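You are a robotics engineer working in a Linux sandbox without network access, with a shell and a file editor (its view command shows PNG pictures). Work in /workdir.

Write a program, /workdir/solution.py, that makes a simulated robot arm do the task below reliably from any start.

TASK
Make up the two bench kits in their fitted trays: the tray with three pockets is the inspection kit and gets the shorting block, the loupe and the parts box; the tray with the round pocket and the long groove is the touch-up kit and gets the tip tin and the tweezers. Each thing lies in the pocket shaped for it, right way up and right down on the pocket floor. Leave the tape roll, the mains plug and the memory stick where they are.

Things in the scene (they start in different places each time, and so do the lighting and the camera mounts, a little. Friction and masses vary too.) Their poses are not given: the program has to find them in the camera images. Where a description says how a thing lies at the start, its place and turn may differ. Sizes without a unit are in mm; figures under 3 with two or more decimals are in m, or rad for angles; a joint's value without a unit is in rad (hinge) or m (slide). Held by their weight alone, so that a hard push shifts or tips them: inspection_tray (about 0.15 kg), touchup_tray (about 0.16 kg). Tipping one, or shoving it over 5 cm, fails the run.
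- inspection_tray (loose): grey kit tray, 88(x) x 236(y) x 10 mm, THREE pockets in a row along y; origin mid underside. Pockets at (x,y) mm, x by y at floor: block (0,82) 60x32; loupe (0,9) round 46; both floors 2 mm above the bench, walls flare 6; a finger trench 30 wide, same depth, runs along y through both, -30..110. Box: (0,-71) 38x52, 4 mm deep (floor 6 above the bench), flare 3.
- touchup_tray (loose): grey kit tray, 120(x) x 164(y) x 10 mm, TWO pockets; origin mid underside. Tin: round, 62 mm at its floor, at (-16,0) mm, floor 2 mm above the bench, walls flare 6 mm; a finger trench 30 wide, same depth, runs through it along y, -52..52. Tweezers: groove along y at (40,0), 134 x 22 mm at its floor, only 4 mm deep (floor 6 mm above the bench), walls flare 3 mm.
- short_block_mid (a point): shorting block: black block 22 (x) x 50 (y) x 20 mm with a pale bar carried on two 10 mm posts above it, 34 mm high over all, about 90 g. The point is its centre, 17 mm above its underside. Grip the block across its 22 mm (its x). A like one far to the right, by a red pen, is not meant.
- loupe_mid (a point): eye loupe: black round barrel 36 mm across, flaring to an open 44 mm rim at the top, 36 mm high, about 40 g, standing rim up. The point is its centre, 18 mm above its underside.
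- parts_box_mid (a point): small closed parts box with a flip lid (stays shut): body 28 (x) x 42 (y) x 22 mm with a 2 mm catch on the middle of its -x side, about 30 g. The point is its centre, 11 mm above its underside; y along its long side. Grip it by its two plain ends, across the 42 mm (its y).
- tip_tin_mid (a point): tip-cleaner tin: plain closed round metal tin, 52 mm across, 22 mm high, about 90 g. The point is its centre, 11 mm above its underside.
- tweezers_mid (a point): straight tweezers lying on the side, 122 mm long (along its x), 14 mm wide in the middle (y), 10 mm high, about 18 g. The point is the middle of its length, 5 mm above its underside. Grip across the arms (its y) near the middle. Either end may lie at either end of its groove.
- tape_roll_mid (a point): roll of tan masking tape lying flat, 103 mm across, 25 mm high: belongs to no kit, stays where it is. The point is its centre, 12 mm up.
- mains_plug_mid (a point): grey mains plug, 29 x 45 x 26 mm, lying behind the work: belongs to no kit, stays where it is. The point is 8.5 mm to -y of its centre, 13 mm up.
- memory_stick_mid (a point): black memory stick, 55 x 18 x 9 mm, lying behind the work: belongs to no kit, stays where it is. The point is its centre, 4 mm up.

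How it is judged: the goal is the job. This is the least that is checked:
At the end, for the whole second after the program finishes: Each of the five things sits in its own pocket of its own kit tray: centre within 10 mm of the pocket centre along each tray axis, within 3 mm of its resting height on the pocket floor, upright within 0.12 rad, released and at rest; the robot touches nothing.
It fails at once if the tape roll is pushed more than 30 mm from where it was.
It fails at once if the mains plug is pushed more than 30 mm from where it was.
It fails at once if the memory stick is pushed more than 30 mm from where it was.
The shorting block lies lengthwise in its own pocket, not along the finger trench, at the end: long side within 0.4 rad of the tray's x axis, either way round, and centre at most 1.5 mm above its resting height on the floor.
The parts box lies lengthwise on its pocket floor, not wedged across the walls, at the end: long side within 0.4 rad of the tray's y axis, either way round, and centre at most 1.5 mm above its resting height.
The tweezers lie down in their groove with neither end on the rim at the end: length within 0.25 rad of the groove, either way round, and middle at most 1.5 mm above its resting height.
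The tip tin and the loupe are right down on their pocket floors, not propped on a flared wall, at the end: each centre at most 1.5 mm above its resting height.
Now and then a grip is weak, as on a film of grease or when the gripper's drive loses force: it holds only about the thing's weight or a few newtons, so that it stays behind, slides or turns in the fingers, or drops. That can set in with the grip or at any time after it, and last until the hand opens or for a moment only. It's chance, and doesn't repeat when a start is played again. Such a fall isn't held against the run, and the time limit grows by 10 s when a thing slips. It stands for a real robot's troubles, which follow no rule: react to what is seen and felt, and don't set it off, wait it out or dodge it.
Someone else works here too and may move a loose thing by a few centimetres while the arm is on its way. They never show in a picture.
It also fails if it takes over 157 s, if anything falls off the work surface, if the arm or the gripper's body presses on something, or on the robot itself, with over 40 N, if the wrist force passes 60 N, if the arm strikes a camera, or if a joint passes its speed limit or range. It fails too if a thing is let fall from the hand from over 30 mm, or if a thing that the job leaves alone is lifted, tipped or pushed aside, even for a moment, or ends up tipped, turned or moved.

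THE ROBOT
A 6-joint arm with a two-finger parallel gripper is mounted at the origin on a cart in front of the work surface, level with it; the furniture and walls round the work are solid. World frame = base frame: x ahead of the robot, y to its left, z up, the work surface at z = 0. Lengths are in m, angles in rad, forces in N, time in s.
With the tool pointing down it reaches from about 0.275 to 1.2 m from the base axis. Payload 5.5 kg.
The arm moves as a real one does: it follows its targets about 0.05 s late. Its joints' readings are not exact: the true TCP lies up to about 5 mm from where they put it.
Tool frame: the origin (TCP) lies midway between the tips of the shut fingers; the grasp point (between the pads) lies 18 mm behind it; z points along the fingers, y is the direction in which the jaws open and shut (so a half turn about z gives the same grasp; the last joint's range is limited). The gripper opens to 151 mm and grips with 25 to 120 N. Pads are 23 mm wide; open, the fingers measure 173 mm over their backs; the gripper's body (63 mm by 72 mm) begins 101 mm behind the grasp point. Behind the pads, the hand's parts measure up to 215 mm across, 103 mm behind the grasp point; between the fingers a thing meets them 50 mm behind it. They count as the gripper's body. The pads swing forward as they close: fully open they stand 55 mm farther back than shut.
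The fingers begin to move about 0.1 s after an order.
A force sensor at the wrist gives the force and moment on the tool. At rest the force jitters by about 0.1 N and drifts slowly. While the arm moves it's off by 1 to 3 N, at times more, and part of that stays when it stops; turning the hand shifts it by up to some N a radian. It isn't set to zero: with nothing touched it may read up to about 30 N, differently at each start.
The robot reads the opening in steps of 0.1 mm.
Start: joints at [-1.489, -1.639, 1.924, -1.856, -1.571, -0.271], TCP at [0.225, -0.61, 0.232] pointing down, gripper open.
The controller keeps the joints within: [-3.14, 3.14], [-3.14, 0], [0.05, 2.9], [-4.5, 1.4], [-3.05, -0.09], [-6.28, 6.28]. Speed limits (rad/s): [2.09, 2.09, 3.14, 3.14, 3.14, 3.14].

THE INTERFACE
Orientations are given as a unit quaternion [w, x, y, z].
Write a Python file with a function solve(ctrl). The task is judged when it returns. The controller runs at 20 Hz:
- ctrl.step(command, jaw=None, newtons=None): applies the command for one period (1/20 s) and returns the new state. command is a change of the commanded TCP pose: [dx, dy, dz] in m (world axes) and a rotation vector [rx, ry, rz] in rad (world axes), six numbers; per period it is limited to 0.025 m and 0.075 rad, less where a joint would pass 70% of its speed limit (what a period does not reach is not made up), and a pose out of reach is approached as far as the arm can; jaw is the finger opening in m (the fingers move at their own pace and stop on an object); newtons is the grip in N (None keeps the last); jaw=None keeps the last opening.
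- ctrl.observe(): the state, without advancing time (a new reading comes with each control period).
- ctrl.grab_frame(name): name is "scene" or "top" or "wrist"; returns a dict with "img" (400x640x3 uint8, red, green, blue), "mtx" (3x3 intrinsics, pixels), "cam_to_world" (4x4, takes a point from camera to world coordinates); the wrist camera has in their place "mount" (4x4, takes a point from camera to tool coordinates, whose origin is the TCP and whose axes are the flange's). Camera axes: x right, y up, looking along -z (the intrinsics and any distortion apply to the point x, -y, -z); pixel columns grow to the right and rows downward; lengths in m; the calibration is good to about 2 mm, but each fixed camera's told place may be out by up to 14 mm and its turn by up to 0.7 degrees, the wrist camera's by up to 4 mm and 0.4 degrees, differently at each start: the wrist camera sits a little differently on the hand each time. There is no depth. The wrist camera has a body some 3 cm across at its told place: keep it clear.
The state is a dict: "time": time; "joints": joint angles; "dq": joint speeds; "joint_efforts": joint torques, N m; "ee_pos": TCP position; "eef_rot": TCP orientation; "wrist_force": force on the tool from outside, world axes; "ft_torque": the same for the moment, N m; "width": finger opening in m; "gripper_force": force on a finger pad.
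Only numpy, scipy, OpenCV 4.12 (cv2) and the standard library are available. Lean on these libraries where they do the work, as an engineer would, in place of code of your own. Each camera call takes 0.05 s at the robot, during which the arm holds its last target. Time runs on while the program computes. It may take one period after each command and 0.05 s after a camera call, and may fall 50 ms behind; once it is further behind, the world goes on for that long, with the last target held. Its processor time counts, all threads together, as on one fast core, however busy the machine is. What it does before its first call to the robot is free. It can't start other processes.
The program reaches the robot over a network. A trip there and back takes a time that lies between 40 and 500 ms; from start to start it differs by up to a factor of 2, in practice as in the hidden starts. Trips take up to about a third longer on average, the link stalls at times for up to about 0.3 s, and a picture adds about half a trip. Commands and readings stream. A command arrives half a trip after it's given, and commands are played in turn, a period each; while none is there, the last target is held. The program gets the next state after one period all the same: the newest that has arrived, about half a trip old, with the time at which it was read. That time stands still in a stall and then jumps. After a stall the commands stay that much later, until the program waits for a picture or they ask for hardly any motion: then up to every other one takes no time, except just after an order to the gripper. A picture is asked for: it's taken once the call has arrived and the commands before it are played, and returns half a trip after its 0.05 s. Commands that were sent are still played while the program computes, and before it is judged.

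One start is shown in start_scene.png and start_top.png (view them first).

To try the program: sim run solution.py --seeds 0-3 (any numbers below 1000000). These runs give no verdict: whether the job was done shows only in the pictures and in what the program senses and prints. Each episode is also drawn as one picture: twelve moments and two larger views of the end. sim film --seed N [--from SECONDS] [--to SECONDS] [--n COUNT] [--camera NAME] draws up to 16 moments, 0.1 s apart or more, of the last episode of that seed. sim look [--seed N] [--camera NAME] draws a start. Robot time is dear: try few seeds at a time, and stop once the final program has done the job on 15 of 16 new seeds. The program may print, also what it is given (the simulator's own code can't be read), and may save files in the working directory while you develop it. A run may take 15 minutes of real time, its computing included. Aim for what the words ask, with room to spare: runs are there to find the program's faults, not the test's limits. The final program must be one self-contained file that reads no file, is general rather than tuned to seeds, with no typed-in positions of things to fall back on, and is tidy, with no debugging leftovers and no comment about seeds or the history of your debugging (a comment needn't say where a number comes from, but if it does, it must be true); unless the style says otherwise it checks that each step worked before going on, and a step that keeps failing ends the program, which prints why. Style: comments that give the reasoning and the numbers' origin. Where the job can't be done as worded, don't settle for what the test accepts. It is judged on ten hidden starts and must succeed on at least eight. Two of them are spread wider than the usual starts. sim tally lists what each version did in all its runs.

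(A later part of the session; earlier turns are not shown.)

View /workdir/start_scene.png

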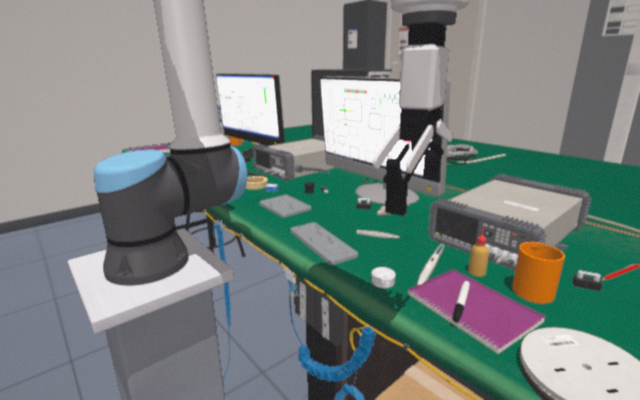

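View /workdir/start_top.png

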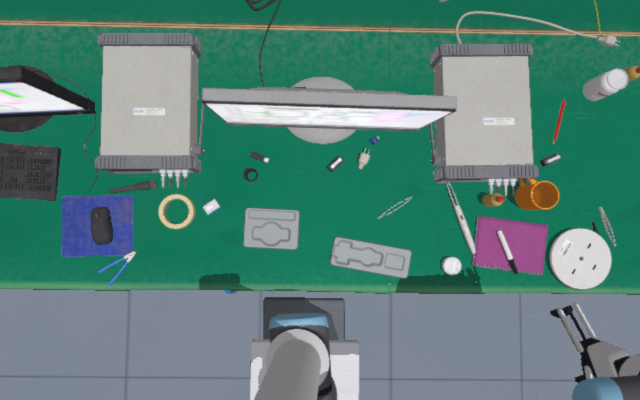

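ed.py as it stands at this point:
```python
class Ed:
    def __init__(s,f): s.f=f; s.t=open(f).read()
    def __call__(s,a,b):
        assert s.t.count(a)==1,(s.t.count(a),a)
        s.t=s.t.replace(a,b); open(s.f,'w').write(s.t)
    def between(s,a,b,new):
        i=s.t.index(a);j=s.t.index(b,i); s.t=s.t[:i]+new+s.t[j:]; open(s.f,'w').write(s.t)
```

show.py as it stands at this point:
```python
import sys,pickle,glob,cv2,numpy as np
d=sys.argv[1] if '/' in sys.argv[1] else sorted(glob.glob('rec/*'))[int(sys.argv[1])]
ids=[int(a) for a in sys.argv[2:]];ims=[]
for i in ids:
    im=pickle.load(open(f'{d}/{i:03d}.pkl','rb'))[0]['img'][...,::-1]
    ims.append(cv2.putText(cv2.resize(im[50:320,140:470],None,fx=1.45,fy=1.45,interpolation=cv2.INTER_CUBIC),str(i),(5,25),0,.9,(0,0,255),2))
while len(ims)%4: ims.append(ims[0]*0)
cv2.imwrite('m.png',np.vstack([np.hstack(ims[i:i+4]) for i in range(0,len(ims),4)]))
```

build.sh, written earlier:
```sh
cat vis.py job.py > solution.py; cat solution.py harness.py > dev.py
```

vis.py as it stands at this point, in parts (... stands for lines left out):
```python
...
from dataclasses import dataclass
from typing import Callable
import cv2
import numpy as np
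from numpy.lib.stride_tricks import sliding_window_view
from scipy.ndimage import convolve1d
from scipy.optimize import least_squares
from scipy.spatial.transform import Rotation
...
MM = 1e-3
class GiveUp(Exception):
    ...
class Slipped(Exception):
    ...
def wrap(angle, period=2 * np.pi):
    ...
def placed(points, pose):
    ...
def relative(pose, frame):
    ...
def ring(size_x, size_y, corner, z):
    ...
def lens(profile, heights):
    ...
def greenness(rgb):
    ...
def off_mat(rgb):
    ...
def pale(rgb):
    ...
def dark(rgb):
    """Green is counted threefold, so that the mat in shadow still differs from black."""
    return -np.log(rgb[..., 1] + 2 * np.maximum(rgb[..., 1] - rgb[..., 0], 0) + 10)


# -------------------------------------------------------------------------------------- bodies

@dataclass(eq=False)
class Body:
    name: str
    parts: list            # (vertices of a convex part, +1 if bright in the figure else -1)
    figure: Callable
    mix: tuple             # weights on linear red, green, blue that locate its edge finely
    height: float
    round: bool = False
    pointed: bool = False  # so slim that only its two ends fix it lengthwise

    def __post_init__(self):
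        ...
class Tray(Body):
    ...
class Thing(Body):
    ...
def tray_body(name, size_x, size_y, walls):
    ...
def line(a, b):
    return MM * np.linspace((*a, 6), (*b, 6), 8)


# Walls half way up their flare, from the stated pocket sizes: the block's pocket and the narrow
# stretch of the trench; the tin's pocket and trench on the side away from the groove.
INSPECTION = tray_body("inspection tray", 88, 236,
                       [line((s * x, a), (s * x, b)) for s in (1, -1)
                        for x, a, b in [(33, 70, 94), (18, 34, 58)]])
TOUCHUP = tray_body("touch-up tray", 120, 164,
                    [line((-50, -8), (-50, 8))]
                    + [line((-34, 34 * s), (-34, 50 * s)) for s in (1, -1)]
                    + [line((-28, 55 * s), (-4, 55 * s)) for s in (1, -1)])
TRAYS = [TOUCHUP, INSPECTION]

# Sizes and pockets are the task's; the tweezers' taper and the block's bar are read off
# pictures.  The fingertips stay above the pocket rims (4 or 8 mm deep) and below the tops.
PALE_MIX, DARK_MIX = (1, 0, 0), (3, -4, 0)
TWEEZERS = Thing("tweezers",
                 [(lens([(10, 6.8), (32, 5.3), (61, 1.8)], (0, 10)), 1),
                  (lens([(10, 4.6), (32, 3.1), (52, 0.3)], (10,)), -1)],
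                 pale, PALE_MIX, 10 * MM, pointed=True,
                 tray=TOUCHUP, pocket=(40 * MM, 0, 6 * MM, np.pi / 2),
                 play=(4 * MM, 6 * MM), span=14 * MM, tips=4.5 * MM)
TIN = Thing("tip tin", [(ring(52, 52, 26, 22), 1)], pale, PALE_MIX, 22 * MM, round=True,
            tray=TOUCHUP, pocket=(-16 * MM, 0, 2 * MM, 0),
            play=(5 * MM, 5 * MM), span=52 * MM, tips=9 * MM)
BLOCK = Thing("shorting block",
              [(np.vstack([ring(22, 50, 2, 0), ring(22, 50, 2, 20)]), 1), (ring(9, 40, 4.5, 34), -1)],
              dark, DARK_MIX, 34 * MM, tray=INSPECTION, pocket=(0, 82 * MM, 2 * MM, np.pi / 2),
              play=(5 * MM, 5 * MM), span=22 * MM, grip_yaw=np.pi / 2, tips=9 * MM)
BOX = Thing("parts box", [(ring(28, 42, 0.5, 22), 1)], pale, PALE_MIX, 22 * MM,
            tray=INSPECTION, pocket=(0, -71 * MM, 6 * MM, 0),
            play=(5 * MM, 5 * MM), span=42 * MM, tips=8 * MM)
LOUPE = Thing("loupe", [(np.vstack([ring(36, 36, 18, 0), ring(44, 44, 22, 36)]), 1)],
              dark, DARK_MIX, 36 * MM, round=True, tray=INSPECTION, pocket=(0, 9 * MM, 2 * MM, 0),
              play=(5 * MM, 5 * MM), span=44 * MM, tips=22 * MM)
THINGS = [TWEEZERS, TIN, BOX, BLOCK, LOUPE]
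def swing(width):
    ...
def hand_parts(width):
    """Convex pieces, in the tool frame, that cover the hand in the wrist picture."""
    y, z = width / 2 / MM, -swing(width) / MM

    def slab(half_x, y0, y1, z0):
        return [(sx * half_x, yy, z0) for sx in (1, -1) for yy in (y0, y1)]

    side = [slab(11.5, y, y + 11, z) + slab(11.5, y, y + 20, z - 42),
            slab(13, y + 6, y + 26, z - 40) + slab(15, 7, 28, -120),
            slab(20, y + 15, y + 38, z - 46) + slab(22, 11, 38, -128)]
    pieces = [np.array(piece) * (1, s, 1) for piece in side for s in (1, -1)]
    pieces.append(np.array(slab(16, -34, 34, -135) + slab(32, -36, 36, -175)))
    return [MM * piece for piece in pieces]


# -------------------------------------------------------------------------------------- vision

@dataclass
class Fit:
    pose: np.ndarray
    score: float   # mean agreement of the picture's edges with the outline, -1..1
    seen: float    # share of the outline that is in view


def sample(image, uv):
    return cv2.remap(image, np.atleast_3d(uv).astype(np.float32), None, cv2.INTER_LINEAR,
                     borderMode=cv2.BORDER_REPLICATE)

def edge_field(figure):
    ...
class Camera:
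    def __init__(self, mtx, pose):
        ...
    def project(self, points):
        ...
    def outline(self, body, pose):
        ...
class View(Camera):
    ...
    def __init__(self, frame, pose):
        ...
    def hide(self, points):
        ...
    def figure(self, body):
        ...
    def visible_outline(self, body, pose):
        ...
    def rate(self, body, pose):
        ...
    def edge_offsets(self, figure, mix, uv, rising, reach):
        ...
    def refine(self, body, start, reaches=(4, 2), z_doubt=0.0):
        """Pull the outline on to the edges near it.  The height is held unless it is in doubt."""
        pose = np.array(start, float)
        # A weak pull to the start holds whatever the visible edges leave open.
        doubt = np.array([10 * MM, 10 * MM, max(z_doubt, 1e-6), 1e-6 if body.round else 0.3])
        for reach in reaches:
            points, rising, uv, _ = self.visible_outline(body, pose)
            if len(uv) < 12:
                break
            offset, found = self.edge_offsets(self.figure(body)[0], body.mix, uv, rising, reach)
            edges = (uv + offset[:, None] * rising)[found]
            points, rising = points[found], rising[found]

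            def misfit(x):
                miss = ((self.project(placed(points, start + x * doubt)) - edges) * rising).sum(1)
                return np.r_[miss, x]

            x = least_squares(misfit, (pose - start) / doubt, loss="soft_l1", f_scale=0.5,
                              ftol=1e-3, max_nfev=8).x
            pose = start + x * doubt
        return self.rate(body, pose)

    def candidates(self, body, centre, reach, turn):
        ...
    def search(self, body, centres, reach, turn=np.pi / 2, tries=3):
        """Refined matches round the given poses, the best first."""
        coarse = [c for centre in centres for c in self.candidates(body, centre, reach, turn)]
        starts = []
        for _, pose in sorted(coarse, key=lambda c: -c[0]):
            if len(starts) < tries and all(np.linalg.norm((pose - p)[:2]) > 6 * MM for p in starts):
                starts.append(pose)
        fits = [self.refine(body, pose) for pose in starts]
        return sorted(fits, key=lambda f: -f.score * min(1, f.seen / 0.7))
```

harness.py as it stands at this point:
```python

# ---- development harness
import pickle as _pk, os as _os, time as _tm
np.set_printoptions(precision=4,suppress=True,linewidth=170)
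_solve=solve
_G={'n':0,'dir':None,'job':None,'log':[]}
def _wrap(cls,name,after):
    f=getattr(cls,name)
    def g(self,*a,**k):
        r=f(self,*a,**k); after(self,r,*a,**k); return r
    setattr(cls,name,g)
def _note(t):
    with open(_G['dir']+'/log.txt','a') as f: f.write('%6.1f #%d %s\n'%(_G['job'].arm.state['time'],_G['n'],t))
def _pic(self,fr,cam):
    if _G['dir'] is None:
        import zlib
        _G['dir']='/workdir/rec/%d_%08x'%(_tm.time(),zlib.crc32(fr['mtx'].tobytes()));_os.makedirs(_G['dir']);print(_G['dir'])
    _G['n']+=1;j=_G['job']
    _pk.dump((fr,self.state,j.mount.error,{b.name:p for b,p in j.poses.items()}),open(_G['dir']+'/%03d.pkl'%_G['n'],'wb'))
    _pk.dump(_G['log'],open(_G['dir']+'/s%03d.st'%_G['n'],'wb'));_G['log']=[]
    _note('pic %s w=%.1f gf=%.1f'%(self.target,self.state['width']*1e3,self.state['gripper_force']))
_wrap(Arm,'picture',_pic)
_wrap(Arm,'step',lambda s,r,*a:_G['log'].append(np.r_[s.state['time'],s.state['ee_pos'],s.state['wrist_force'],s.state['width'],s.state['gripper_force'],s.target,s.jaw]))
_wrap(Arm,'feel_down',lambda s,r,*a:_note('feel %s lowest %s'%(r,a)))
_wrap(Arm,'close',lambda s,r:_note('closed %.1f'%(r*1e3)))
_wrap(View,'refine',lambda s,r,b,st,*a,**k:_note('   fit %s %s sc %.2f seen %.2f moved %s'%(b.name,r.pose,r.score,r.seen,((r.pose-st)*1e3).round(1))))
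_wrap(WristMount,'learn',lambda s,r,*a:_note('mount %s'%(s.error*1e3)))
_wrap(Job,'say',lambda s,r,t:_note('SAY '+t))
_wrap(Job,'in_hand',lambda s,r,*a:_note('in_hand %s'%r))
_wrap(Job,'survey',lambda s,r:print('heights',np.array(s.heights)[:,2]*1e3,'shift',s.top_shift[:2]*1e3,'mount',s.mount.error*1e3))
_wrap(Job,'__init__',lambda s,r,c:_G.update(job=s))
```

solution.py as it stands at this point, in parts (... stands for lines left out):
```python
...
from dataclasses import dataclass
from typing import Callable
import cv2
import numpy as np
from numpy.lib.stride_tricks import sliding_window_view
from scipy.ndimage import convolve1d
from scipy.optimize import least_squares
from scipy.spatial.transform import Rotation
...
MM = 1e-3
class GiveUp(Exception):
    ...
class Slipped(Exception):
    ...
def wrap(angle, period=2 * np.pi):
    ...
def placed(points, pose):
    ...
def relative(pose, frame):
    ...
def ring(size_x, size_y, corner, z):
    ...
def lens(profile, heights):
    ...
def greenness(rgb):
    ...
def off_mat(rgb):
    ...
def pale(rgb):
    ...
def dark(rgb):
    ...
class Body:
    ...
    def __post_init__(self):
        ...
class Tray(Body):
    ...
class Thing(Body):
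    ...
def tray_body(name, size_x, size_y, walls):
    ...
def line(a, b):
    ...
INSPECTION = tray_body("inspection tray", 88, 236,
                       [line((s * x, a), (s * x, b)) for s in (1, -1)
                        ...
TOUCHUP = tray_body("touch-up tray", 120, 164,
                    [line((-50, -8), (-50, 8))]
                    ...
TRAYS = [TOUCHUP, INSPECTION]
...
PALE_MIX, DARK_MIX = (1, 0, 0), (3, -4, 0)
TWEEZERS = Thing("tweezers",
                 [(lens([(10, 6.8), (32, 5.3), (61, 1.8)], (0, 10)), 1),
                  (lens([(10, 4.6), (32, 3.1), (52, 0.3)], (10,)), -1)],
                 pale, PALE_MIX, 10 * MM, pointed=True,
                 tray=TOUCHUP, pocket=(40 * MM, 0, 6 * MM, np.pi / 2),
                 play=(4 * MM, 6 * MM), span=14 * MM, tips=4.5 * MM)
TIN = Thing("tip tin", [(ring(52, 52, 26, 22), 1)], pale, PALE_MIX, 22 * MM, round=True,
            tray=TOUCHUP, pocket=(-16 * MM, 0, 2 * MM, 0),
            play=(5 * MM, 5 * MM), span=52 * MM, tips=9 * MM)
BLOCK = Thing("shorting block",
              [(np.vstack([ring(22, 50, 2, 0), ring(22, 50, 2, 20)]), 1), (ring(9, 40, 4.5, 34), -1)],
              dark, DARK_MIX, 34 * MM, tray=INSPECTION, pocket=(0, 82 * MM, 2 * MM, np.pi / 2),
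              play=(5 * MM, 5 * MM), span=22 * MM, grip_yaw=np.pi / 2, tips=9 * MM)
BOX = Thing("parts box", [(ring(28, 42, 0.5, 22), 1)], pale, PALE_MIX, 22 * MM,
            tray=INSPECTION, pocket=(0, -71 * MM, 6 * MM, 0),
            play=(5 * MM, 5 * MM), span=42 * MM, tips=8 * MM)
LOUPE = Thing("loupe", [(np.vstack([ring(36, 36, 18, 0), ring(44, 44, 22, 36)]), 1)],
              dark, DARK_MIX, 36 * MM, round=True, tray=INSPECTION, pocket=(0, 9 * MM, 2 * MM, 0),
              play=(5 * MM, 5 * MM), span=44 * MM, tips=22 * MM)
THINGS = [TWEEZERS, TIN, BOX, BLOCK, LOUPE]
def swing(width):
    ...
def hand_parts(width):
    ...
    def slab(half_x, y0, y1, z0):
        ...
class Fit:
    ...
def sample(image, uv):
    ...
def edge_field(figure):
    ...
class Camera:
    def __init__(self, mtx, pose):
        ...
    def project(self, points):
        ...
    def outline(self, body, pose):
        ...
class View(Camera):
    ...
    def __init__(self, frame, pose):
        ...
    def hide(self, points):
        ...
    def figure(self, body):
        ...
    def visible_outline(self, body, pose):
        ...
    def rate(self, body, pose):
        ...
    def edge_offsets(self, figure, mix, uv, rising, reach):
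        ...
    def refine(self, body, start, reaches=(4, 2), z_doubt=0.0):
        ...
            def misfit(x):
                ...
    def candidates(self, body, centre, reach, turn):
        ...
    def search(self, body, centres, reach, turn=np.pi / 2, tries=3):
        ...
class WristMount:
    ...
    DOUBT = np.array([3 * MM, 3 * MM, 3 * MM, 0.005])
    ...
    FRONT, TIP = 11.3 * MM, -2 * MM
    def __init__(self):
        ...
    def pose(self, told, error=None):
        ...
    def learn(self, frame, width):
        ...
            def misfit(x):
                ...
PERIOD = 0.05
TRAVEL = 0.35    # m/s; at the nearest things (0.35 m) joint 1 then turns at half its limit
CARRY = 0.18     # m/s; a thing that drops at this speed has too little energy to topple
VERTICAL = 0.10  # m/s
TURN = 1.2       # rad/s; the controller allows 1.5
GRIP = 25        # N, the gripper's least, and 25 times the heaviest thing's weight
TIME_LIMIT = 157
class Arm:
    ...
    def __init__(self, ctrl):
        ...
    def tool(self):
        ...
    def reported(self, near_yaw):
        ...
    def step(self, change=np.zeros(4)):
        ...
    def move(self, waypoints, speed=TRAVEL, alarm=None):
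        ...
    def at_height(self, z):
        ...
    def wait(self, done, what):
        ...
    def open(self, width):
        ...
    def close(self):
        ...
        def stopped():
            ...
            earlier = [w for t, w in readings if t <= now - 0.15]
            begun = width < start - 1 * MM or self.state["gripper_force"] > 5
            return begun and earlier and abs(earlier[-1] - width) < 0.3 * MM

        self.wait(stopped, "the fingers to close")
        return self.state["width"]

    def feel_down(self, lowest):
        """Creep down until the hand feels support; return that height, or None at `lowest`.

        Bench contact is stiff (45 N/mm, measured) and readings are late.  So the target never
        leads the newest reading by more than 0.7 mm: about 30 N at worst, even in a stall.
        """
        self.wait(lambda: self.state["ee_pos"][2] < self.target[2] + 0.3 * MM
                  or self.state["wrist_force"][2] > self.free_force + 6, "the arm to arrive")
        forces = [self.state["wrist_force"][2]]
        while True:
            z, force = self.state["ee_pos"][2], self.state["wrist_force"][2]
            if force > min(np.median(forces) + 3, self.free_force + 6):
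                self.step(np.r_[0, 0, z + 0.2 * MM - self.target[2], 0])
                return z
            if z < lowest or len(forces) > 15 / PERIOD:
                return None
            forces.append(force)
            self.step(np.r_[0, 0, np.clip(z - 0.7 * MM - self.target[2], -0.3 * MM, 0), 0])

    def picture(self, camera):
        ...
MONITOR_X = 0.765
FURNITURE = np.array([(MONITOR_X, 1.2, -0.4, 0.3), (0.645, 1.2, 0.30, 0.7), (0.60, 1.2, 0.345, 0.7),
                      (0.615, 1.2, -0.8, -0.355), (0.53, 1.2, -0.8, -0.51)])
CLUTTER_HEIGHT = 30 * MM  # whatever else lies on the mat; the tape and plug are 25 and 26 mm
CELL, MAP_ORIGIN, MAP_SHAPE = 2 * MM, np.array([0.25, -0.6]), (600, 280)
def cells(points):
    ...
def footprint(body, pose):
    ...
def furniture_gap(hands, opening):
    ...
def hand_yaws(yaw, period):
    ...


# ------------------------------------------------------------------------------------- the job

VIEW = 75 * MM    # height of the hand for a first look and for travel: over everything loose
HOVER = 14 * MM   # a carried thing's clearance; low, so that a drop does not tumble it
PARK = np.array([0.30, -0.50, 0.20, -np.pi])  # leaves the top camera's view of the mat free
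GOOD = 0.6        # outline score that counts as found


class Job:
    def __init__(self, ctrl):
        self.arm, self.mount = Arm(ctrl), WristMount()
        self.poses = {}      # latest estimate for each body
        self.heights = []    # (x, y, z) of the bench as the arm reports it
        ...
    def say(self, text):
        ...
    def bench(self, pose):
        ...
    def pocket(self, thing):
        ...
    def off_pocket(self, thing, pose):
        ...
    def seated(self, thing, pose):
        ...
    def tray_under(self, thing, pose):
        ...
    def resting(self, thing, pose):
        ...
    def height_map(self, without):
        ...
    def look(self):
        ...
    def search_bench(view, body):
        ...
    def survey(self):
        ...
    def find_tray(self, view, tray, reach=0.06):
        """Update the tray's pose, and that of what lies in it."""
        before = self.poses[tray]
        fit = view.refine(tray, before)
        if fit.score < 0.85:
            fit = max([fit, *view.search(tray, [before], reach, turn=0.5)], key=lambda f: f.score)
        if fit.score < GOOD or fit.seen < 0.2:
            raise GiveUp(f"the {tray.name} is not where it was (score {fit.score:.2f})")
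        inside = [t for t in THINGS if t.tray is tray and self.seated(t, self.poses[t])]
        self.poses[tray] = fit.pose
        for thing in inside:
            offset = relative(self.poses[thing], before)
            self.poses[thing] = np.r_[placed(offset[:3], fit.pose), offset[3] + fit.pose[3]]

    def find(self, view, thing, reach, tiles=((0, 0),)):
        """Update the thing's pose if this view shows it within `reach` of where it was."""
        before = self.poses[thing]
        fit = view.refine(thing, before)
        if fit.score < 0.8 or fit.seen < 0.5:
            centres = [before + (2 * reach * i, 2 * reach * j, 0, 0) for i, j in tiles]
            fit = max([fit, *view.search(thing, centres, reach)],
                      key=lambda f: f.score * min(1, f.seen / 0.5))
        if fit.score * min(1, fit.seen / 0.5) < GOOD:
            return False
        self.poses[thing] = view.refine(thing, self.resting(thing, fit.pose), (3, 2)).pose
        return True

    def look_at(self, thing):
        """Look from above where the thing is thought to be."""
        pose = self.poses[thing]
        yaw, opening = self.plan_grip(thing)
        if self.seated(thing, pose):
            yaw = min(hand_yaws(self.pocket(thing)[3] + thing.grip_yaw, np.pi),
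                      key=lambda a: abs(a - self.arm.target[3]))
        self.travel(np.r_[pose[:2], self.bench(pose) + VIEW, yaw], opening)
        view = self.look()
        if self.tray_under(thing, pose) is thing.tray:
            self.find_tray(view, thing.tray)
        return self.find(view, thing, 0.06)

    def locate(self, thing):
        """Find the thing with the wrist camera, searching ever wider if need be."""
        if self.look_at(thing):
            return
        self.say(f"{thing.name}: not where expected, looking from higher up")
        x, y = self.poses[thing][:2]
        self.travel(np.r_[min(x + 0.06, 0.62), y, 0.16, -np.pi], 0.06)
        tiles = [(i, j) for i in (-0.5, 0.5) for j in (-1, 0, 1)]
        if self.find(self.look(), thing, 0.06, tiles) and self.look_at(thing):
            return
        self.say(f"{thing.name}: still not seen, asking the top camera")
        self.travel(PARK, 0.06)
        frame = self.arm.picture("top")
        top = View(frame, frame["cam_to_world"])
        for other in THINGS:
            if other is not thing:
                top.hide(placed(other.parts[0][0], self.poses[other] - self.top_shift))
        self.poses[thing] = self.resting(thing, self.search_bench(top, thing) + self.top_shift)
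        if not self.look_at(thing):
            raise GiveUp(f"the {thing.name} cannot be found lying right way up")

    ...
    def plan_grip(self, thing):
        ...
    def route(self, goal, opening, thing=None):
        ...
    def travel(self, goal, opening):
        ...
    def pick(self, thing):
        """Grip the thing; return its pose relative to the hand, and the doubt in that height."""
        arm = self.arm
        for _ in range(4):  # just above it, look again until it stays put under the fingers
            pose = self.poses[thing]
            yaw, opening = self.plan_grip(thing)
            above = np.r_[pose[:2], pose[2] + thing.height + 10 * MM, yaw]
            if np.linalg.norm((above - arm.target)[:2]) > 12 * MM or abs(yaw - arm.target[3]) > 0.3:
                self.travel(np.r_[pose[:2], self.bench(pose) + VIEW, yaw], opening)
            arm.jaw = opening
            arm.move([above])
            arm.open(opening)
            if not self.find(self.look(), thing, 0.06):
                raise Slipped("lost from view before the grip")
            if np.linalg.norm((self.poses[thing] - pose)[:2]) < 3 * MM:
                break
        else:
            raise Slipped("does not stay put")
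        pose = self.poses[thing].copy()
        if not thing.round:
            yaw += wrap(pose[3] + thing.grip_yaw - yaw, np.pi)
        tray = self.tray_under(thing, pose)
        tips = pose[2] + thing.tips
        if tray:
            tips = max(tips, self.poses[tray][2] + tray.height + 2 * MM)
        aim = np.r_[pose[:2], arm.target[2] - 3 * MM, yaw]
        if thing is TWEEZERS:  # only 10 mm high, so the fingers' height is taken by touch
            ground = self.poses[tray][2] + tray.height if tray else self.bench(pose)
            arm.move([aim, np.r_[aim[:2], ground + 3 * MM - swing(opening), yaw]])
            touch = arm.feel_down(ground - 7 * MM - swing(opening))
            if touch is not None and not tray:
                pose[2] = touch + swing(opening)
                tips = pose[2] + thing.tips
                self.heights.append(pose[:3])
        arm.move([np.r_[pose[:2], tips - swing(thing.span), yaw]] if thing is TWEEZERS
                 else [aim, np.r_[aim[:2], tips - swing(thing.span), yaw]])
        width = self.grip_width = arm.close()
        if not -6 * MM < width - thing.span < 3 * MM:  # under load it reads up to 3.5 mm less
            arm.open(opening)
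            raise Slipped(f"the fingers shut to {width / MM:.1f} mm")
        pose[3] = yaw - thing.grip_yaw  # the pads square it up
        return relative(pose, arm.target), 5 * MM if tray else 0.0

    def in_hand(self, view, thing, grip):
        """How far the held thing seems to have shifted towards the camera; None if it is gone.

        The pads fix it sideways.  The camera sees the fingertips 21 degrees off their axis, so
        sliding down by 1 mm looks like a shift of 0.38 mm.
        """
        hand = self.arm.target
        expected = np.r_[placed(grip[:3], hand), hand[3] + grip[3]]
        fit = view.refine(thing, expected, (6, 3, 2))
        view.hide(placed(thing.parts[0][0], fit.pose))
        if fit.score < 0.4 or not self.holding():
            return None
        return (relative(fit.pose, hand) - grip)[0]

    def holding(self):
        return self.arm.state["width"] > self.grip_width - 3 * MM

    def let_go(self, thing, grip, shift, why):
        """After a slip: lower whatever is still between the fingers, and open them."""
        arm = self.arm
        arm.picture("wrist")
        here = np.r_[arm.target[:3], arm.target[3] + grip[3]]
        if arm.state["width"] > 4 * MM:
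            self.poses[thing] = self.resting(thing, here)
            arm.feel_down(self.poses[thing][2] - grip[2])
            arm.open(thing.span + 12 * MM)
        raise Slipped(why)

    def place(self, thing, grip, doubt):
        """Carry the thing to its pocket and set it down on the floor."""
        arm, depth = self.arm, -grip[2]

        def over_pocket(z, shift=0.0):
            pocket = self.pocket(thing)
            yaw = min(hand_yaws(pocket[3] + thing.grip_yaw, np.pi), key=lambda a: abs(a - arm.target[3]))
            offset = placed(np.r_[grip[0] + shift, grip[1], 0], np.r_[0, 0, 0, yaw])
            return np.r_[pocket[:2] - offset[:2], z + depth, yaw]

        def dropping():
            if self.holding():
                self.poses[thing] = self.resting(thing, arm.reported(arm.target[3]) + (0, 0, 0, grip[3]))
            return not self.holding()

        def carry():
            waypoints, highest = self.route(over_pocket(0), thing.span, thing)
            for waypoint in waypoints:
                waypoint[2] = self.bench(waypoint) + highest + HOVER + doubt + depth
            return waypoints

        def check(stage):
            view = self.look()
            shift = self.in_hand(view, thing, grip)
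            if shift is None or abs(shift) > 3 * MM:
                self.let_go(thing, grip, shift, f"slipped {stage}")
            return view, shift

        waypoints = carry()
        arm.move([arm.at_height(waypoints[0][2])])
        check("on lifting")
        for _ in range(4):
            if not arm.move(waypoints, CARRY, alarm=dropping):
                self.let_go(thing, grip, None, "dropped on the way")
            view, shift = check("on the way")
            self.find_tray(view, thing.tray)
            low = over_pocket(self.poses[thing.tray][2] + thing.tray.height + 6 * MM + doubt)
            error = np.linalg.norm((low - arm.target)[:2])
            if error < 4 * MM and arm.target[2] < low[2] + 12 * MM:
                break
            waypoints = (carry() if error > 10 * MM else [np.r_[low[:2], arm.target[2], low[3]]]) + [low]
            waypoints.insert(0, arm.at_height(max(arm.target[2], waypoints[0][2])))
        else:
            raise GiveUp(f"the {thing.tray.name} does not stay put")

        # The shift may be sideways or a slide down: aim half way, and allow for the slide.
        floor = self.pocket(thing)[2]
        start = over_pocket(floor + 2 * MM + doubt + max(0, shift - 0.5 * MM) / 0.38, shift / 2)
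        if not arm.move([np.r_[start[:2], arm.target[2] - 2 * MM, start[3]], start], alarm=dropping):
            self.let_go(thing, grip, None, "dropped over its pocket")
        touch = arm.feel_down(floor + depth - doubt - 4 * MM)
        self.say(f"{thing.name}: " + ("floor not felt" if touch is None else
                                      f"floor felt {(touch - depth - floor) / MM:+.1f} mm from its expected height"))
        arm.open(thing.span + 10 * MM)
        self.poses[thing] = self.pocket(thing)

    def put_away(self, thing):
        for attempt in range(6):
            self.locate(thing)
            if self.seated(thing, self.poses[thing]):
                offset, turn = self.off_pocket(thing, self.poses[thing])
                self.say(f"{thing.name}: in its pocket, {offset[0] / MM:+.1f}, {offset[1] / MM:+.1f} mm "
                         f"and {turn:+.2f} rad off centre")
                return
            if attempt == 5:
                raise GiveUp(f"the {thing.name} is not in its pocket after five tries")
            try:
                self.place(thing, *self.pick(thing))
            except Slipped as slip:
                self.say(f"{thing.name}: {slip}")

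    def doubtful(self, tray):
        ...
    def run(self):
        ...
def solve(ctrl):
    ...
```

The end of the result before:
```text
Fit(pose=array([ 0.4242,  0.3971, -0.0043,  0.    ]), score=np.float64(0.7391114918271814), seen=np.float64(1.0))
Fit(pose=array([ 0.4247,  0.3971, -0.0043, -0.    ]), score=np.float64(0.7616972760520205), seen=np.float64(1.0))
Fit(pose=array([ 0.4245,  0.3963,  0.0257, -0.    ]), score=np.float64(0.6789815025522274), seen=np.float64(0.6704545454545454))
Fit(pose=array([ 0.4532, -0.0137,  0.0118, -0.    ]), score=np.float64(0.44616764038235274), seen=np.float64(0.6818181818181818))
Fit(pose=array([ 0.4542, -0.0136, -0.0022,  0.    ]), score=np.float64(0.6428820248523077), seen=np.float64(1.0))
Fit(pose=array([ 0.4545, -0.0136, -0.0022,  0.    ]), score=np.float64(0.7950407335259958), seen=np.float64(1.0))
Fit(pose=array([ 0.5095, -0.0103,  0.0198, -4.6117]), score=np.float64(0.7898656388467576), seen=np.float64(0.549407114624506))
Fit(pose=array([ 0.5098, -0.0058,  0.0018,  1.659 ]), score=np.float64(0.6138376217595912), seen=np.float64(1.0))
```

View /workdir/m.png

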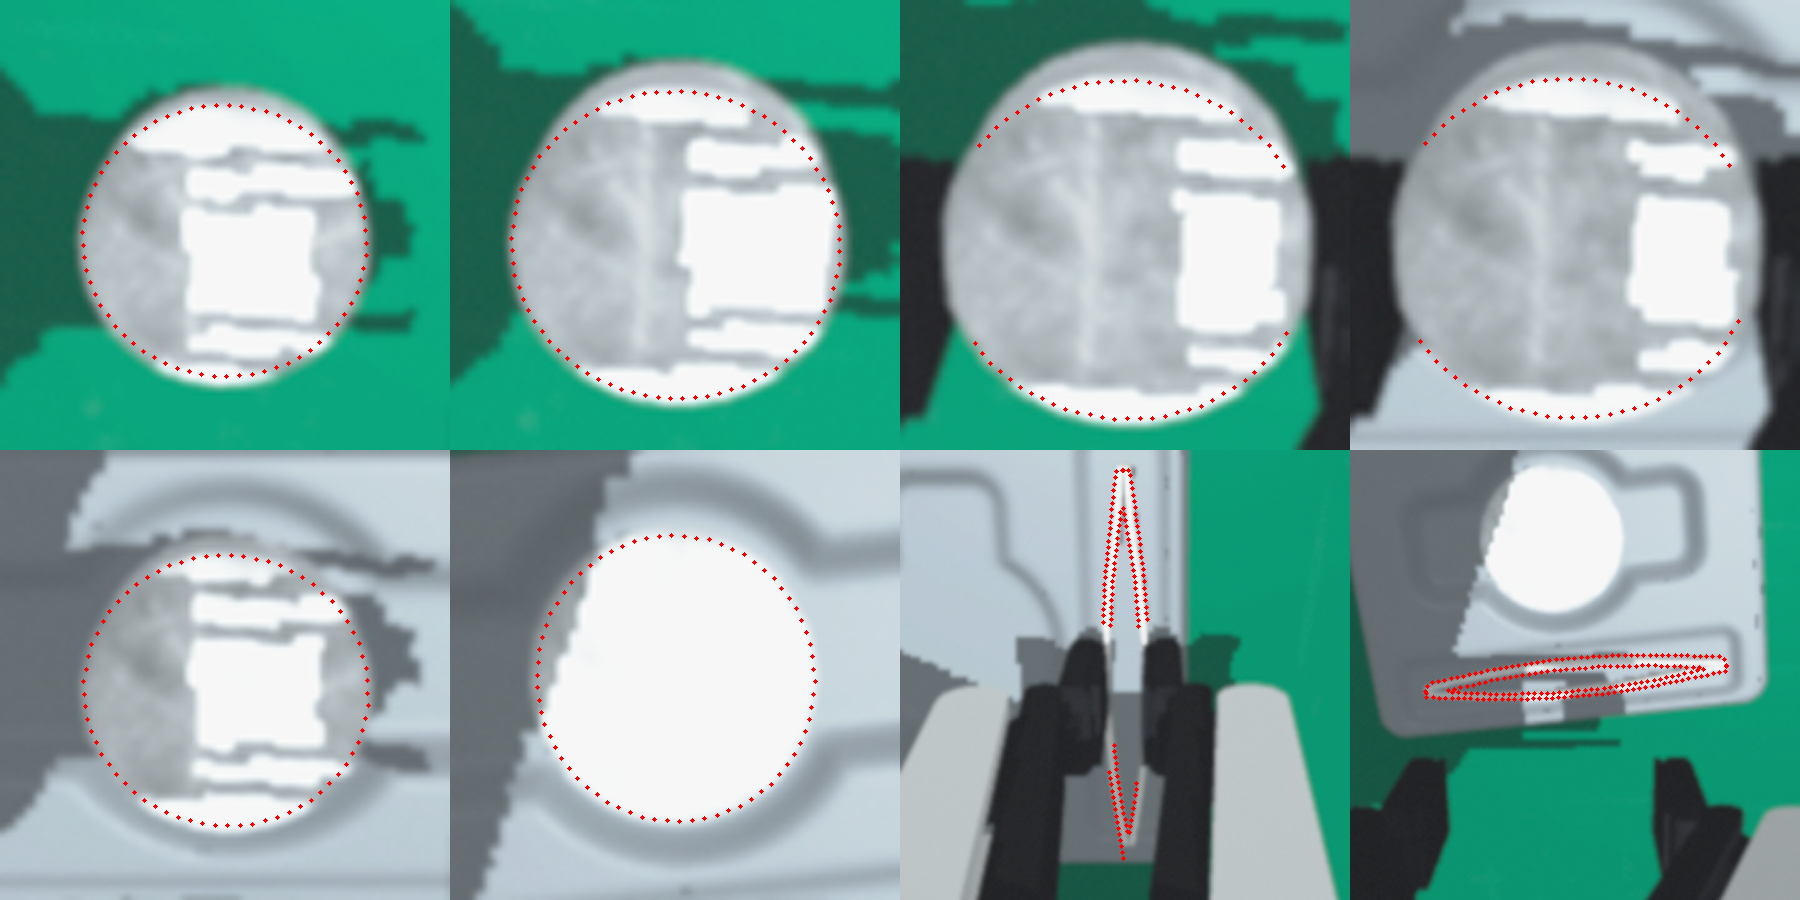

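```bash
cd /workdir; python3 - <<'E'
from ed import Ed
r=Ed('vis.py')
r("    pointed: bool = False  # so slim that only its two ends fix it lengthwise\n","    pointed: bool = False  # so slim that only its two ends fix it lengthwise\n    also: \"Body\" = None    # another outline of it, which shows better in some lights\n")
r("""TIN = Thing("tip tin", [(ring(52, 52, 26, 22), 1)], pale, PALE_MIX, 22 * MM, round=True,
            tray=TOUCHUP,""","""# In shadow the tin's lid and side look alike; in the light its side looks like a tray.
TIN_LID = Body("tip tin", [(ring(52, 52, 26, 22), 1)], pale, PALE_MIX, 22 * MM, round=True)
TIN = Thing("tip tin", [(np.vstack([ring(52, 52, 26, 0), ring(52, 52, 26, 22)]), 1)],
            pale, PALE_MIX, 22 * MM, round=True, also=TIN_LID, tray=TOUCHUP,""")
r("""        return self.rate(body, pose)

    def cand""","""        fit = self.rate(body, pose)
        if body.also and fit.score < 0.9:
            return max(fit, self.refine(body.also, start, reaches), key=lambda f: f.score)
        return fit

    def cand""")
r("""    seen: float    # share of the outline that is in view
""","""    seen: float    # share of the outline that is in view

    @property
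    def merit(self):
        \"\"\"The score, marked down if under half of the outline supports it.\"\"\"
        return self.score * min(1, self.seen / 0.5)
""")
r("key=lambda f: -f.score * min(1, f.seen / 0.7))","key=lambda f: -f.merit)")
r=Ed('job.py')
r.between("    def find(self, view","    def look_at",'''    def find(self, view, thing, reach, tiles=((0, 0),), hint=False):
        """Update the thing's pose if this view shows it within `reach` of where it was.

        Seen from above on the mat a thing scores over 0.8, and the plug passes for the box with
        0.6 at most.  A tray is a poorer background, and a `hint` is checked by a closer look.
        """
        before = self.poses[thing]
        fit = view.refine(thing, before)
        if fit.merit < 0.8:
            centres = [before + (2 * reach * i, 2 * reach * j, 0, 0) for i, j in tiles]
            fit = max([fit, *view.search(thing, centres, reach)], key=lambda f: f.merit)
        fit = view.refine(thing, self.resting(thing, fit.pose), (3, 2))
        if fit.merit < (0.45 if hint else 0.55 if self.tray_under(thing, fit.pose) else 0.68):
            return False
        self.poses[thing] = fit.pose
        return True

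''')
r("0.06, tiles) and","0.06, tiles, hint=True) and")
r("GOOD = 0.6        # outline score that counts as found\n","CREEP = 4 * MM    # creeping starts this far above the expected contact\n")
r("fit.score < GOOD or","fit.score < 0.6 or")
r("ground + 3 * MM - swing","ground + CREEP - swing")
r("floor + 2 * MM + doubt +","floor + CREEP + doubt +")
r("""    def feel_down(self, lowest):""","""    def feel_down(self, lowest, patience=15):""")
r("len(forces) > 15 / PERIOD","len(forces) > patience / PERIOD")
r.between("    def let_go","    def place",'''    def let_go(self, thing, grip, shift, why):
        """After a slip: set down whatever is still between the fingers, and open them."""
        arm = self.arm
        arm.picture("wrist")  # by its return the braking is over and the readings are fresh
        if arm.state["width"] > 4 * MM:
            here = self.poses[thing] = self.resting(thing, arm.target + (0, 0, 0, grip[3]))
            under = sample(self.height_map(thing), cells(placed(thing.parts[0][0], here))[None]).max()
            # If it is not clear how far it has slid, it may hang by its very top.
            slid = thing.height + grip[2] if shift is None else max(0, shift) / PARALLAX
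            rest = self.bench(here) + under - grip[2]
            arm.move([arm.at_height(min(arm.target[2], rest + slid + CREEP))])
            arm.feel_down(rest - 2 * MM, patience=6)
            arm.open(thing.span + 12 * MM)
        raise Slipped(why)

''')
r("""        The pads fix it sideways.  The camera sees the fingertips 21 degrees off their axis, so
        sliding down by 1 mm looks like a shift of 0.38 mm.
""","""        The pads fix it sideways.  Sliding down looks like such a shift too: see PARALLAX.
""")
r("/ 0.38, shift / 2)","/ PARALLAX, shift / 2)")
r("CREEP = 4 * MM ","PARALLAX = 0.38   # seeming shift per slide in the fingers: the camera is 87 mm out, 225 mm back\nCREEP = 4 * MM ")
r("""        check("on lifting")
""","""        _, shift = check("on lifting")
        if arm.state["gripper_force"] < GRIP / 2 and not last_chance:
            self.let_go(thing, grip, shift, "the grip feels weak, so it is put back")
""")
r("def place(self, thing, grip, doubt):","def place(self, thing, grip, doubt, last_chance):")
r("self.place(thing, *self.pick(thing))","self.place(thing, *self.pick(thing), last_chance=attempt >= 3)")
E
sh build.sh; time sim run dev.py --seeds 1-4
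```

```text
seed 1: stopped at 0.29 s: the program stopped with an error, or used up its computing time (0.29 s)
  peaks (forces smoothed over 0.04 s; joint_speed as a share of its limit): {'wrist_N': 0.03, 'joint_speed': 0.0}
  printed:
    Traceback (most recent call last):
      File "/workdir/dev.py", line 1005, in solve
        job.run()
        ~~~~~~~^^
      File "/workdir/dev.py", line 992, in run
        self.survey()
        ~~~~~~~~~~~^^
      File "/workdir/dev.py", line 1017, in g
        r=f(self,*a,**k); after(self,r,*a,**k); return r
      File "/workdir/dev.py", line 673, in survey
        frame = self.arm.picture("top")
      File "/workdir/dev.py", line 1017, in g
        r=f(self,*a,**k); after(self,r,*a,**k); return r
                          ~~~~~^^^^^^^^^^^^^^^
      File "/workdir/dev.py", line 1024, in _pic
        _G['dir']='/workdir/rec/%d_%08x'%(_tm.time(),zlib.crc32(fr['mtx'].tobytes()));_os.makedirs(_G['dir']);print(_G['dir'])
                                                                                      ~~~~~~~~~~~~^^^^^^^^^^^
    FileExistsError: [Errno 17] File exists: '/workdir/rec/1799226928_772b9ace'
seed 2: stopped at 17.75 s: the program stopped with an error, or used up its computing time (17.75 s, 1.0 s of it while the program computed)
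  peaks (forces smoothed over 0.04 s; joint_speed as a share of its limit): {'wrist_N': 18.58, 'joint_speed': 0.52}; upsets: ['short_block was moved 19 mm at 2.7 s']
  printed:
    Traceback (most recent call last):
      File "/workdir/dev.py", line 1005, in solve
        job.run()
        ~~~~~~~^^
      File "/workdir/dev.py", line 994, in run
        self.put_away(thing)
        ~~~~~~~~~~~~~^^^^^^^
      File "/workdir/dev.py", line 978, in put_away
        self.place(thing, *self.pick(thing), last_chance=attempt >= 3)
        ~~~~~~~~~~^^^^^^^^^^^^^^^^^^^^^^^^^^^^^^^^^^^^^^^^^^^^^^^^^^^^
      File "/workdir/dev.py", line 945, in place
        view, shift = check("on the way")
                      ~~~~~^^^^^^^^^^^^^^
      File "/workdir/dev.py", line 934, in check
        self.let_go(thing, grip, shift, f"slipped {stage}")
        ~~~~~~~~~~~^^^^^^^^^^^^^^^^^^^^^^^^^^^^^^^^^^^^^^^^
      File "/workdir/dev.py", line 905, in let_go
        arm.feel_down(rest - 2 * MM, patience=6)
        ~~~~~~~~~~~~~^^^^^^^^^^^^^^^^^^^^^^^^^^^
      File "/workdir/dev.py", line 1017, in g
        r=f(self,*a,**k); after(self,r,*a,**k); return r
                          ~~~~~^^^^^^^^^^^^^^^
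    TypeError: <lambda>() got an unexpected keyword argument 'patience'
    /workdir/rec/1799226928_772b9ace
    heights [-2.9462 -3.0908] shift [-10.6372  -2.622 ] mount [ 1.6466 -0.4776 -2.7339  3.5544]
seed 3: stopped at 19.42 s: the program stopped with an error, or used up its computing time (19.42 s, 1.36 s of it while the program computed)
  peaks (forces smoothed over 0.04 s; joint_speed as a share of its limit): {'wrist_N': 14.17, 'joint_speed': 0.58}; upsets: ['short_block was moved 25 mm at 5.0 s']
  printed:
    Traceback (most recent call last):
      File "/workdir/dev.py", line 1005, in solve
        job.run()
        ~~~~~~~^^
      File "/workdir/dev.py", line 994, in run
        self.put_away(thing)
        ~~~~~~~~~~~~~^^^^^^^
      File "/workdir/dev.py", line 978, in put_away
        self.place(thing, *self.pick(thing), last_chance=attempt >= 3)
        ~~~~~~~~~~^^^^^^^^^^^^^^^^^^^^^^^^^^^^^^^^^^^^^^^^^^^^^^^^^^^^
      File "/workdir/dev.py", line 945, in place
        view, shift = check("on the way")
                      ~~~~~^^^^^^^^^^^^^^
      File "/workdir/dev.py", line 934, in check
        self.let_go(thing, grip, shift, f"slipped {stage}")
        ~~~~~~~~~~~^^^^^^^^^^^^^^^^^^^^^^^^^^^^^^^^^^^^^^^^
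      File "/workdir/dev.py", line 905, in let_go
        arm.feel_down(rest - 2 * MM, patience=6)
        ~~~~~~~~~~~~~^^^^^^^^^^^^^^^^^^^^^^^^^^^
      File "/workdir/dev.py", line 1017, in g
        r=f(self,*a,**k); after(self,r,*a,**k); return r
                          ~~~~~^^^^^^^^^^^^^^^
    TypeError: <lambda>() got an unexpected keyword argument 'patience'
    /workdir/rec/1799226927_772b9ace
    heights [-3.505  -4.4412] shift [ 0.5115 12.061 ] mount [-1.7064  0.5703 -0.5651 -3.5274]
seed 4: stopped at 0.36 s: the program stopped with an error, or used up its computing time (0.36 s)
  peaks (forces smoothed over 0.04 s; joint_speed as a share of its limit): {'wrist_N': 0.03, 'joint_speed': 0.0}
  printed:
    Traceback (most recent call last):
      File "/workdir/dev.py", line 1005, in solve
        job.run()
        ~~~~~~~^^
      File "/workdir/dev.py", line 992, in run
        self.survey()
        ~~~~~~~~~~~^^
      File "/workdir/dev.py", line 1017, in g
        r=f(self,*a,**k); after(self,r,*a,**k); return r
      File "/workdir/dev.py", line 673, in survey
        frame = self.arm.picture("top")
      File "/workdir/dev.py", line 1017, in g
        r=f(self,*a,**k); after(self,r,*a,**k); return r
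                          ~~~~~^^^^^^^^^^^^^^^
      File "/workdir/dev.py", line 1024, in _pic
        _G['dir']='/workdir/rec/%d_%08x'%(_tm.time(),zlib.crc32(fr['mtx'].tobytes()));_os.makedirs(_G['dir']);print(_G['dir'])
                                                                                      ~~~~~~~~~~~~^^^^^^^^^^^
    FileExistsError: [Errno 17] File exists: '/workdir/rec/1799226928_772b9ace'
seed 2 drawn, picture: /workdir/pics/film_9_2.png
seed 3 drawn, picture: /workdir/pics/film_9_3.png
4 run

real	1m29.568s
user	0m0.041s
sys	0m0.017s
```

```bash
cd /workdir; sed -i "s/zlib.crc32(fr\['mtx'\].tobytes())/zlib.crc32(fr['img'].tobytes())/; s/lambda s,r,\*a:_note('feel/lambda s,r,*a,**k:_note('feel/" harness.py; for d in $(ls -d rec/* | tail -2); do grep -v '#1 ' $d/log.txt | tail -12; done; python3 show.py -1 5 6 7 8; cp m.png m2.png; python3 show.py -2 5 6 7 8; python3 -c "
import cv2,numpy as np;cv2.imwrite('m.png',np.vstack([cv2.imread('m.png'),cv2.imread('m2.png')]))"; wc -l solution.py
```

View /workdir/m.png

```text
   7.7 #5 mount [-1.5995  0.5772 -0.6311 -2.5995]
   7.7 #5    fit tweezers [ 0.6334  0.25   -0.0042 -0.7051] sc 0.92 seen 0.99 moved [-0.1  0.1  0.   1.7]
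   7.7 #5    fit tweezers [ 0.6334  0.25   -0.0042 -0.7051] sc 0.92 seen 0.99 moved [-0.  0.  0.  0.]
   9.6 #5 feel -0.00477119703999053 lowest (np.float64(-0.012071476127524156),)
  10.3 #5 closed 10.5
  11.3 #6 pic [ 0.6334  0.25    0.0291 -3.8467] w=10.5 gf=24.9
  11.3 #6    fit tweezers [ 0.6334  0.2503  0.0249 -3.8429] sc 0.86 seen 0.56 moved [-0.1  0.2 -0.   3.8]
  11.3 #6 in_hand 0.00021170791363258172
  12.7 #7 pic [ 0.5     0.1992  0.0288 -4.8404] w=10.5 gf=24.9
  12.7 #7    fit tweezers [ 0.501   0.2056  0.0247 -4.8382] sc 0.61 seen 0.63 moved [ 1.   6.4 -0.   2.3]
  12.7 #7 in_hand 0.006478751872088021
  13.0 #8 pic [ 0.5     0.1992  0.0288 -4.8404] w=10.5 gf=24.9
  11.4 #5 closed 10.5
  12.4 #6 pic [ 0.6915 -0.0756  0.0445 -1.6518] w=10.5 gf=25.7
  12.4 #6    fit tweezers [ 0.6914 -0.0751  0.0403 -1.6505] sc 0.89 seen 0.60 moved [-0.1  0.5  0.   1.2]
  12.4 #6 in_hand -0.0005274070069093144
  13.5 #7 pic [ 0.618  -0.063   0.0448 -1.7371] w=10.5 gf=25.7
  13.5 #7    fit tweezers [ 0.6183 -0.0626  0.0407 -1.733 ] sc 0.58 seen 0.60 moved [0.4 0.4 0.  4.1]
  13.5 #7 in_hand -0.0004908849708940267
  13.5 #7    fit touch-up tray [ 0.5784 -0.0566 -0.0029 -0.1638] sc 0.98 seen 0.71 moved [-0.1 -0.3 -0.   2.6]
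  14.4 #8 pic [ 0.6179 -0.0632  0.0172 -1.7346] w=10.5 gf=25.7
  14.4 #8    fit tweezers [ 0.6174 -0.0664  0.0131 -1.7348] sc 0.50 seen 0.61 moved [-0.5 -3.3  0.  -0.3]
  14.4 #8 in_hand 0.0033123397681243463
  14.7 #9 pic [ 0.6179 -0.0632  0.0172 -1.7346] w=10.5 gf=25.7
1007 solution.py
```

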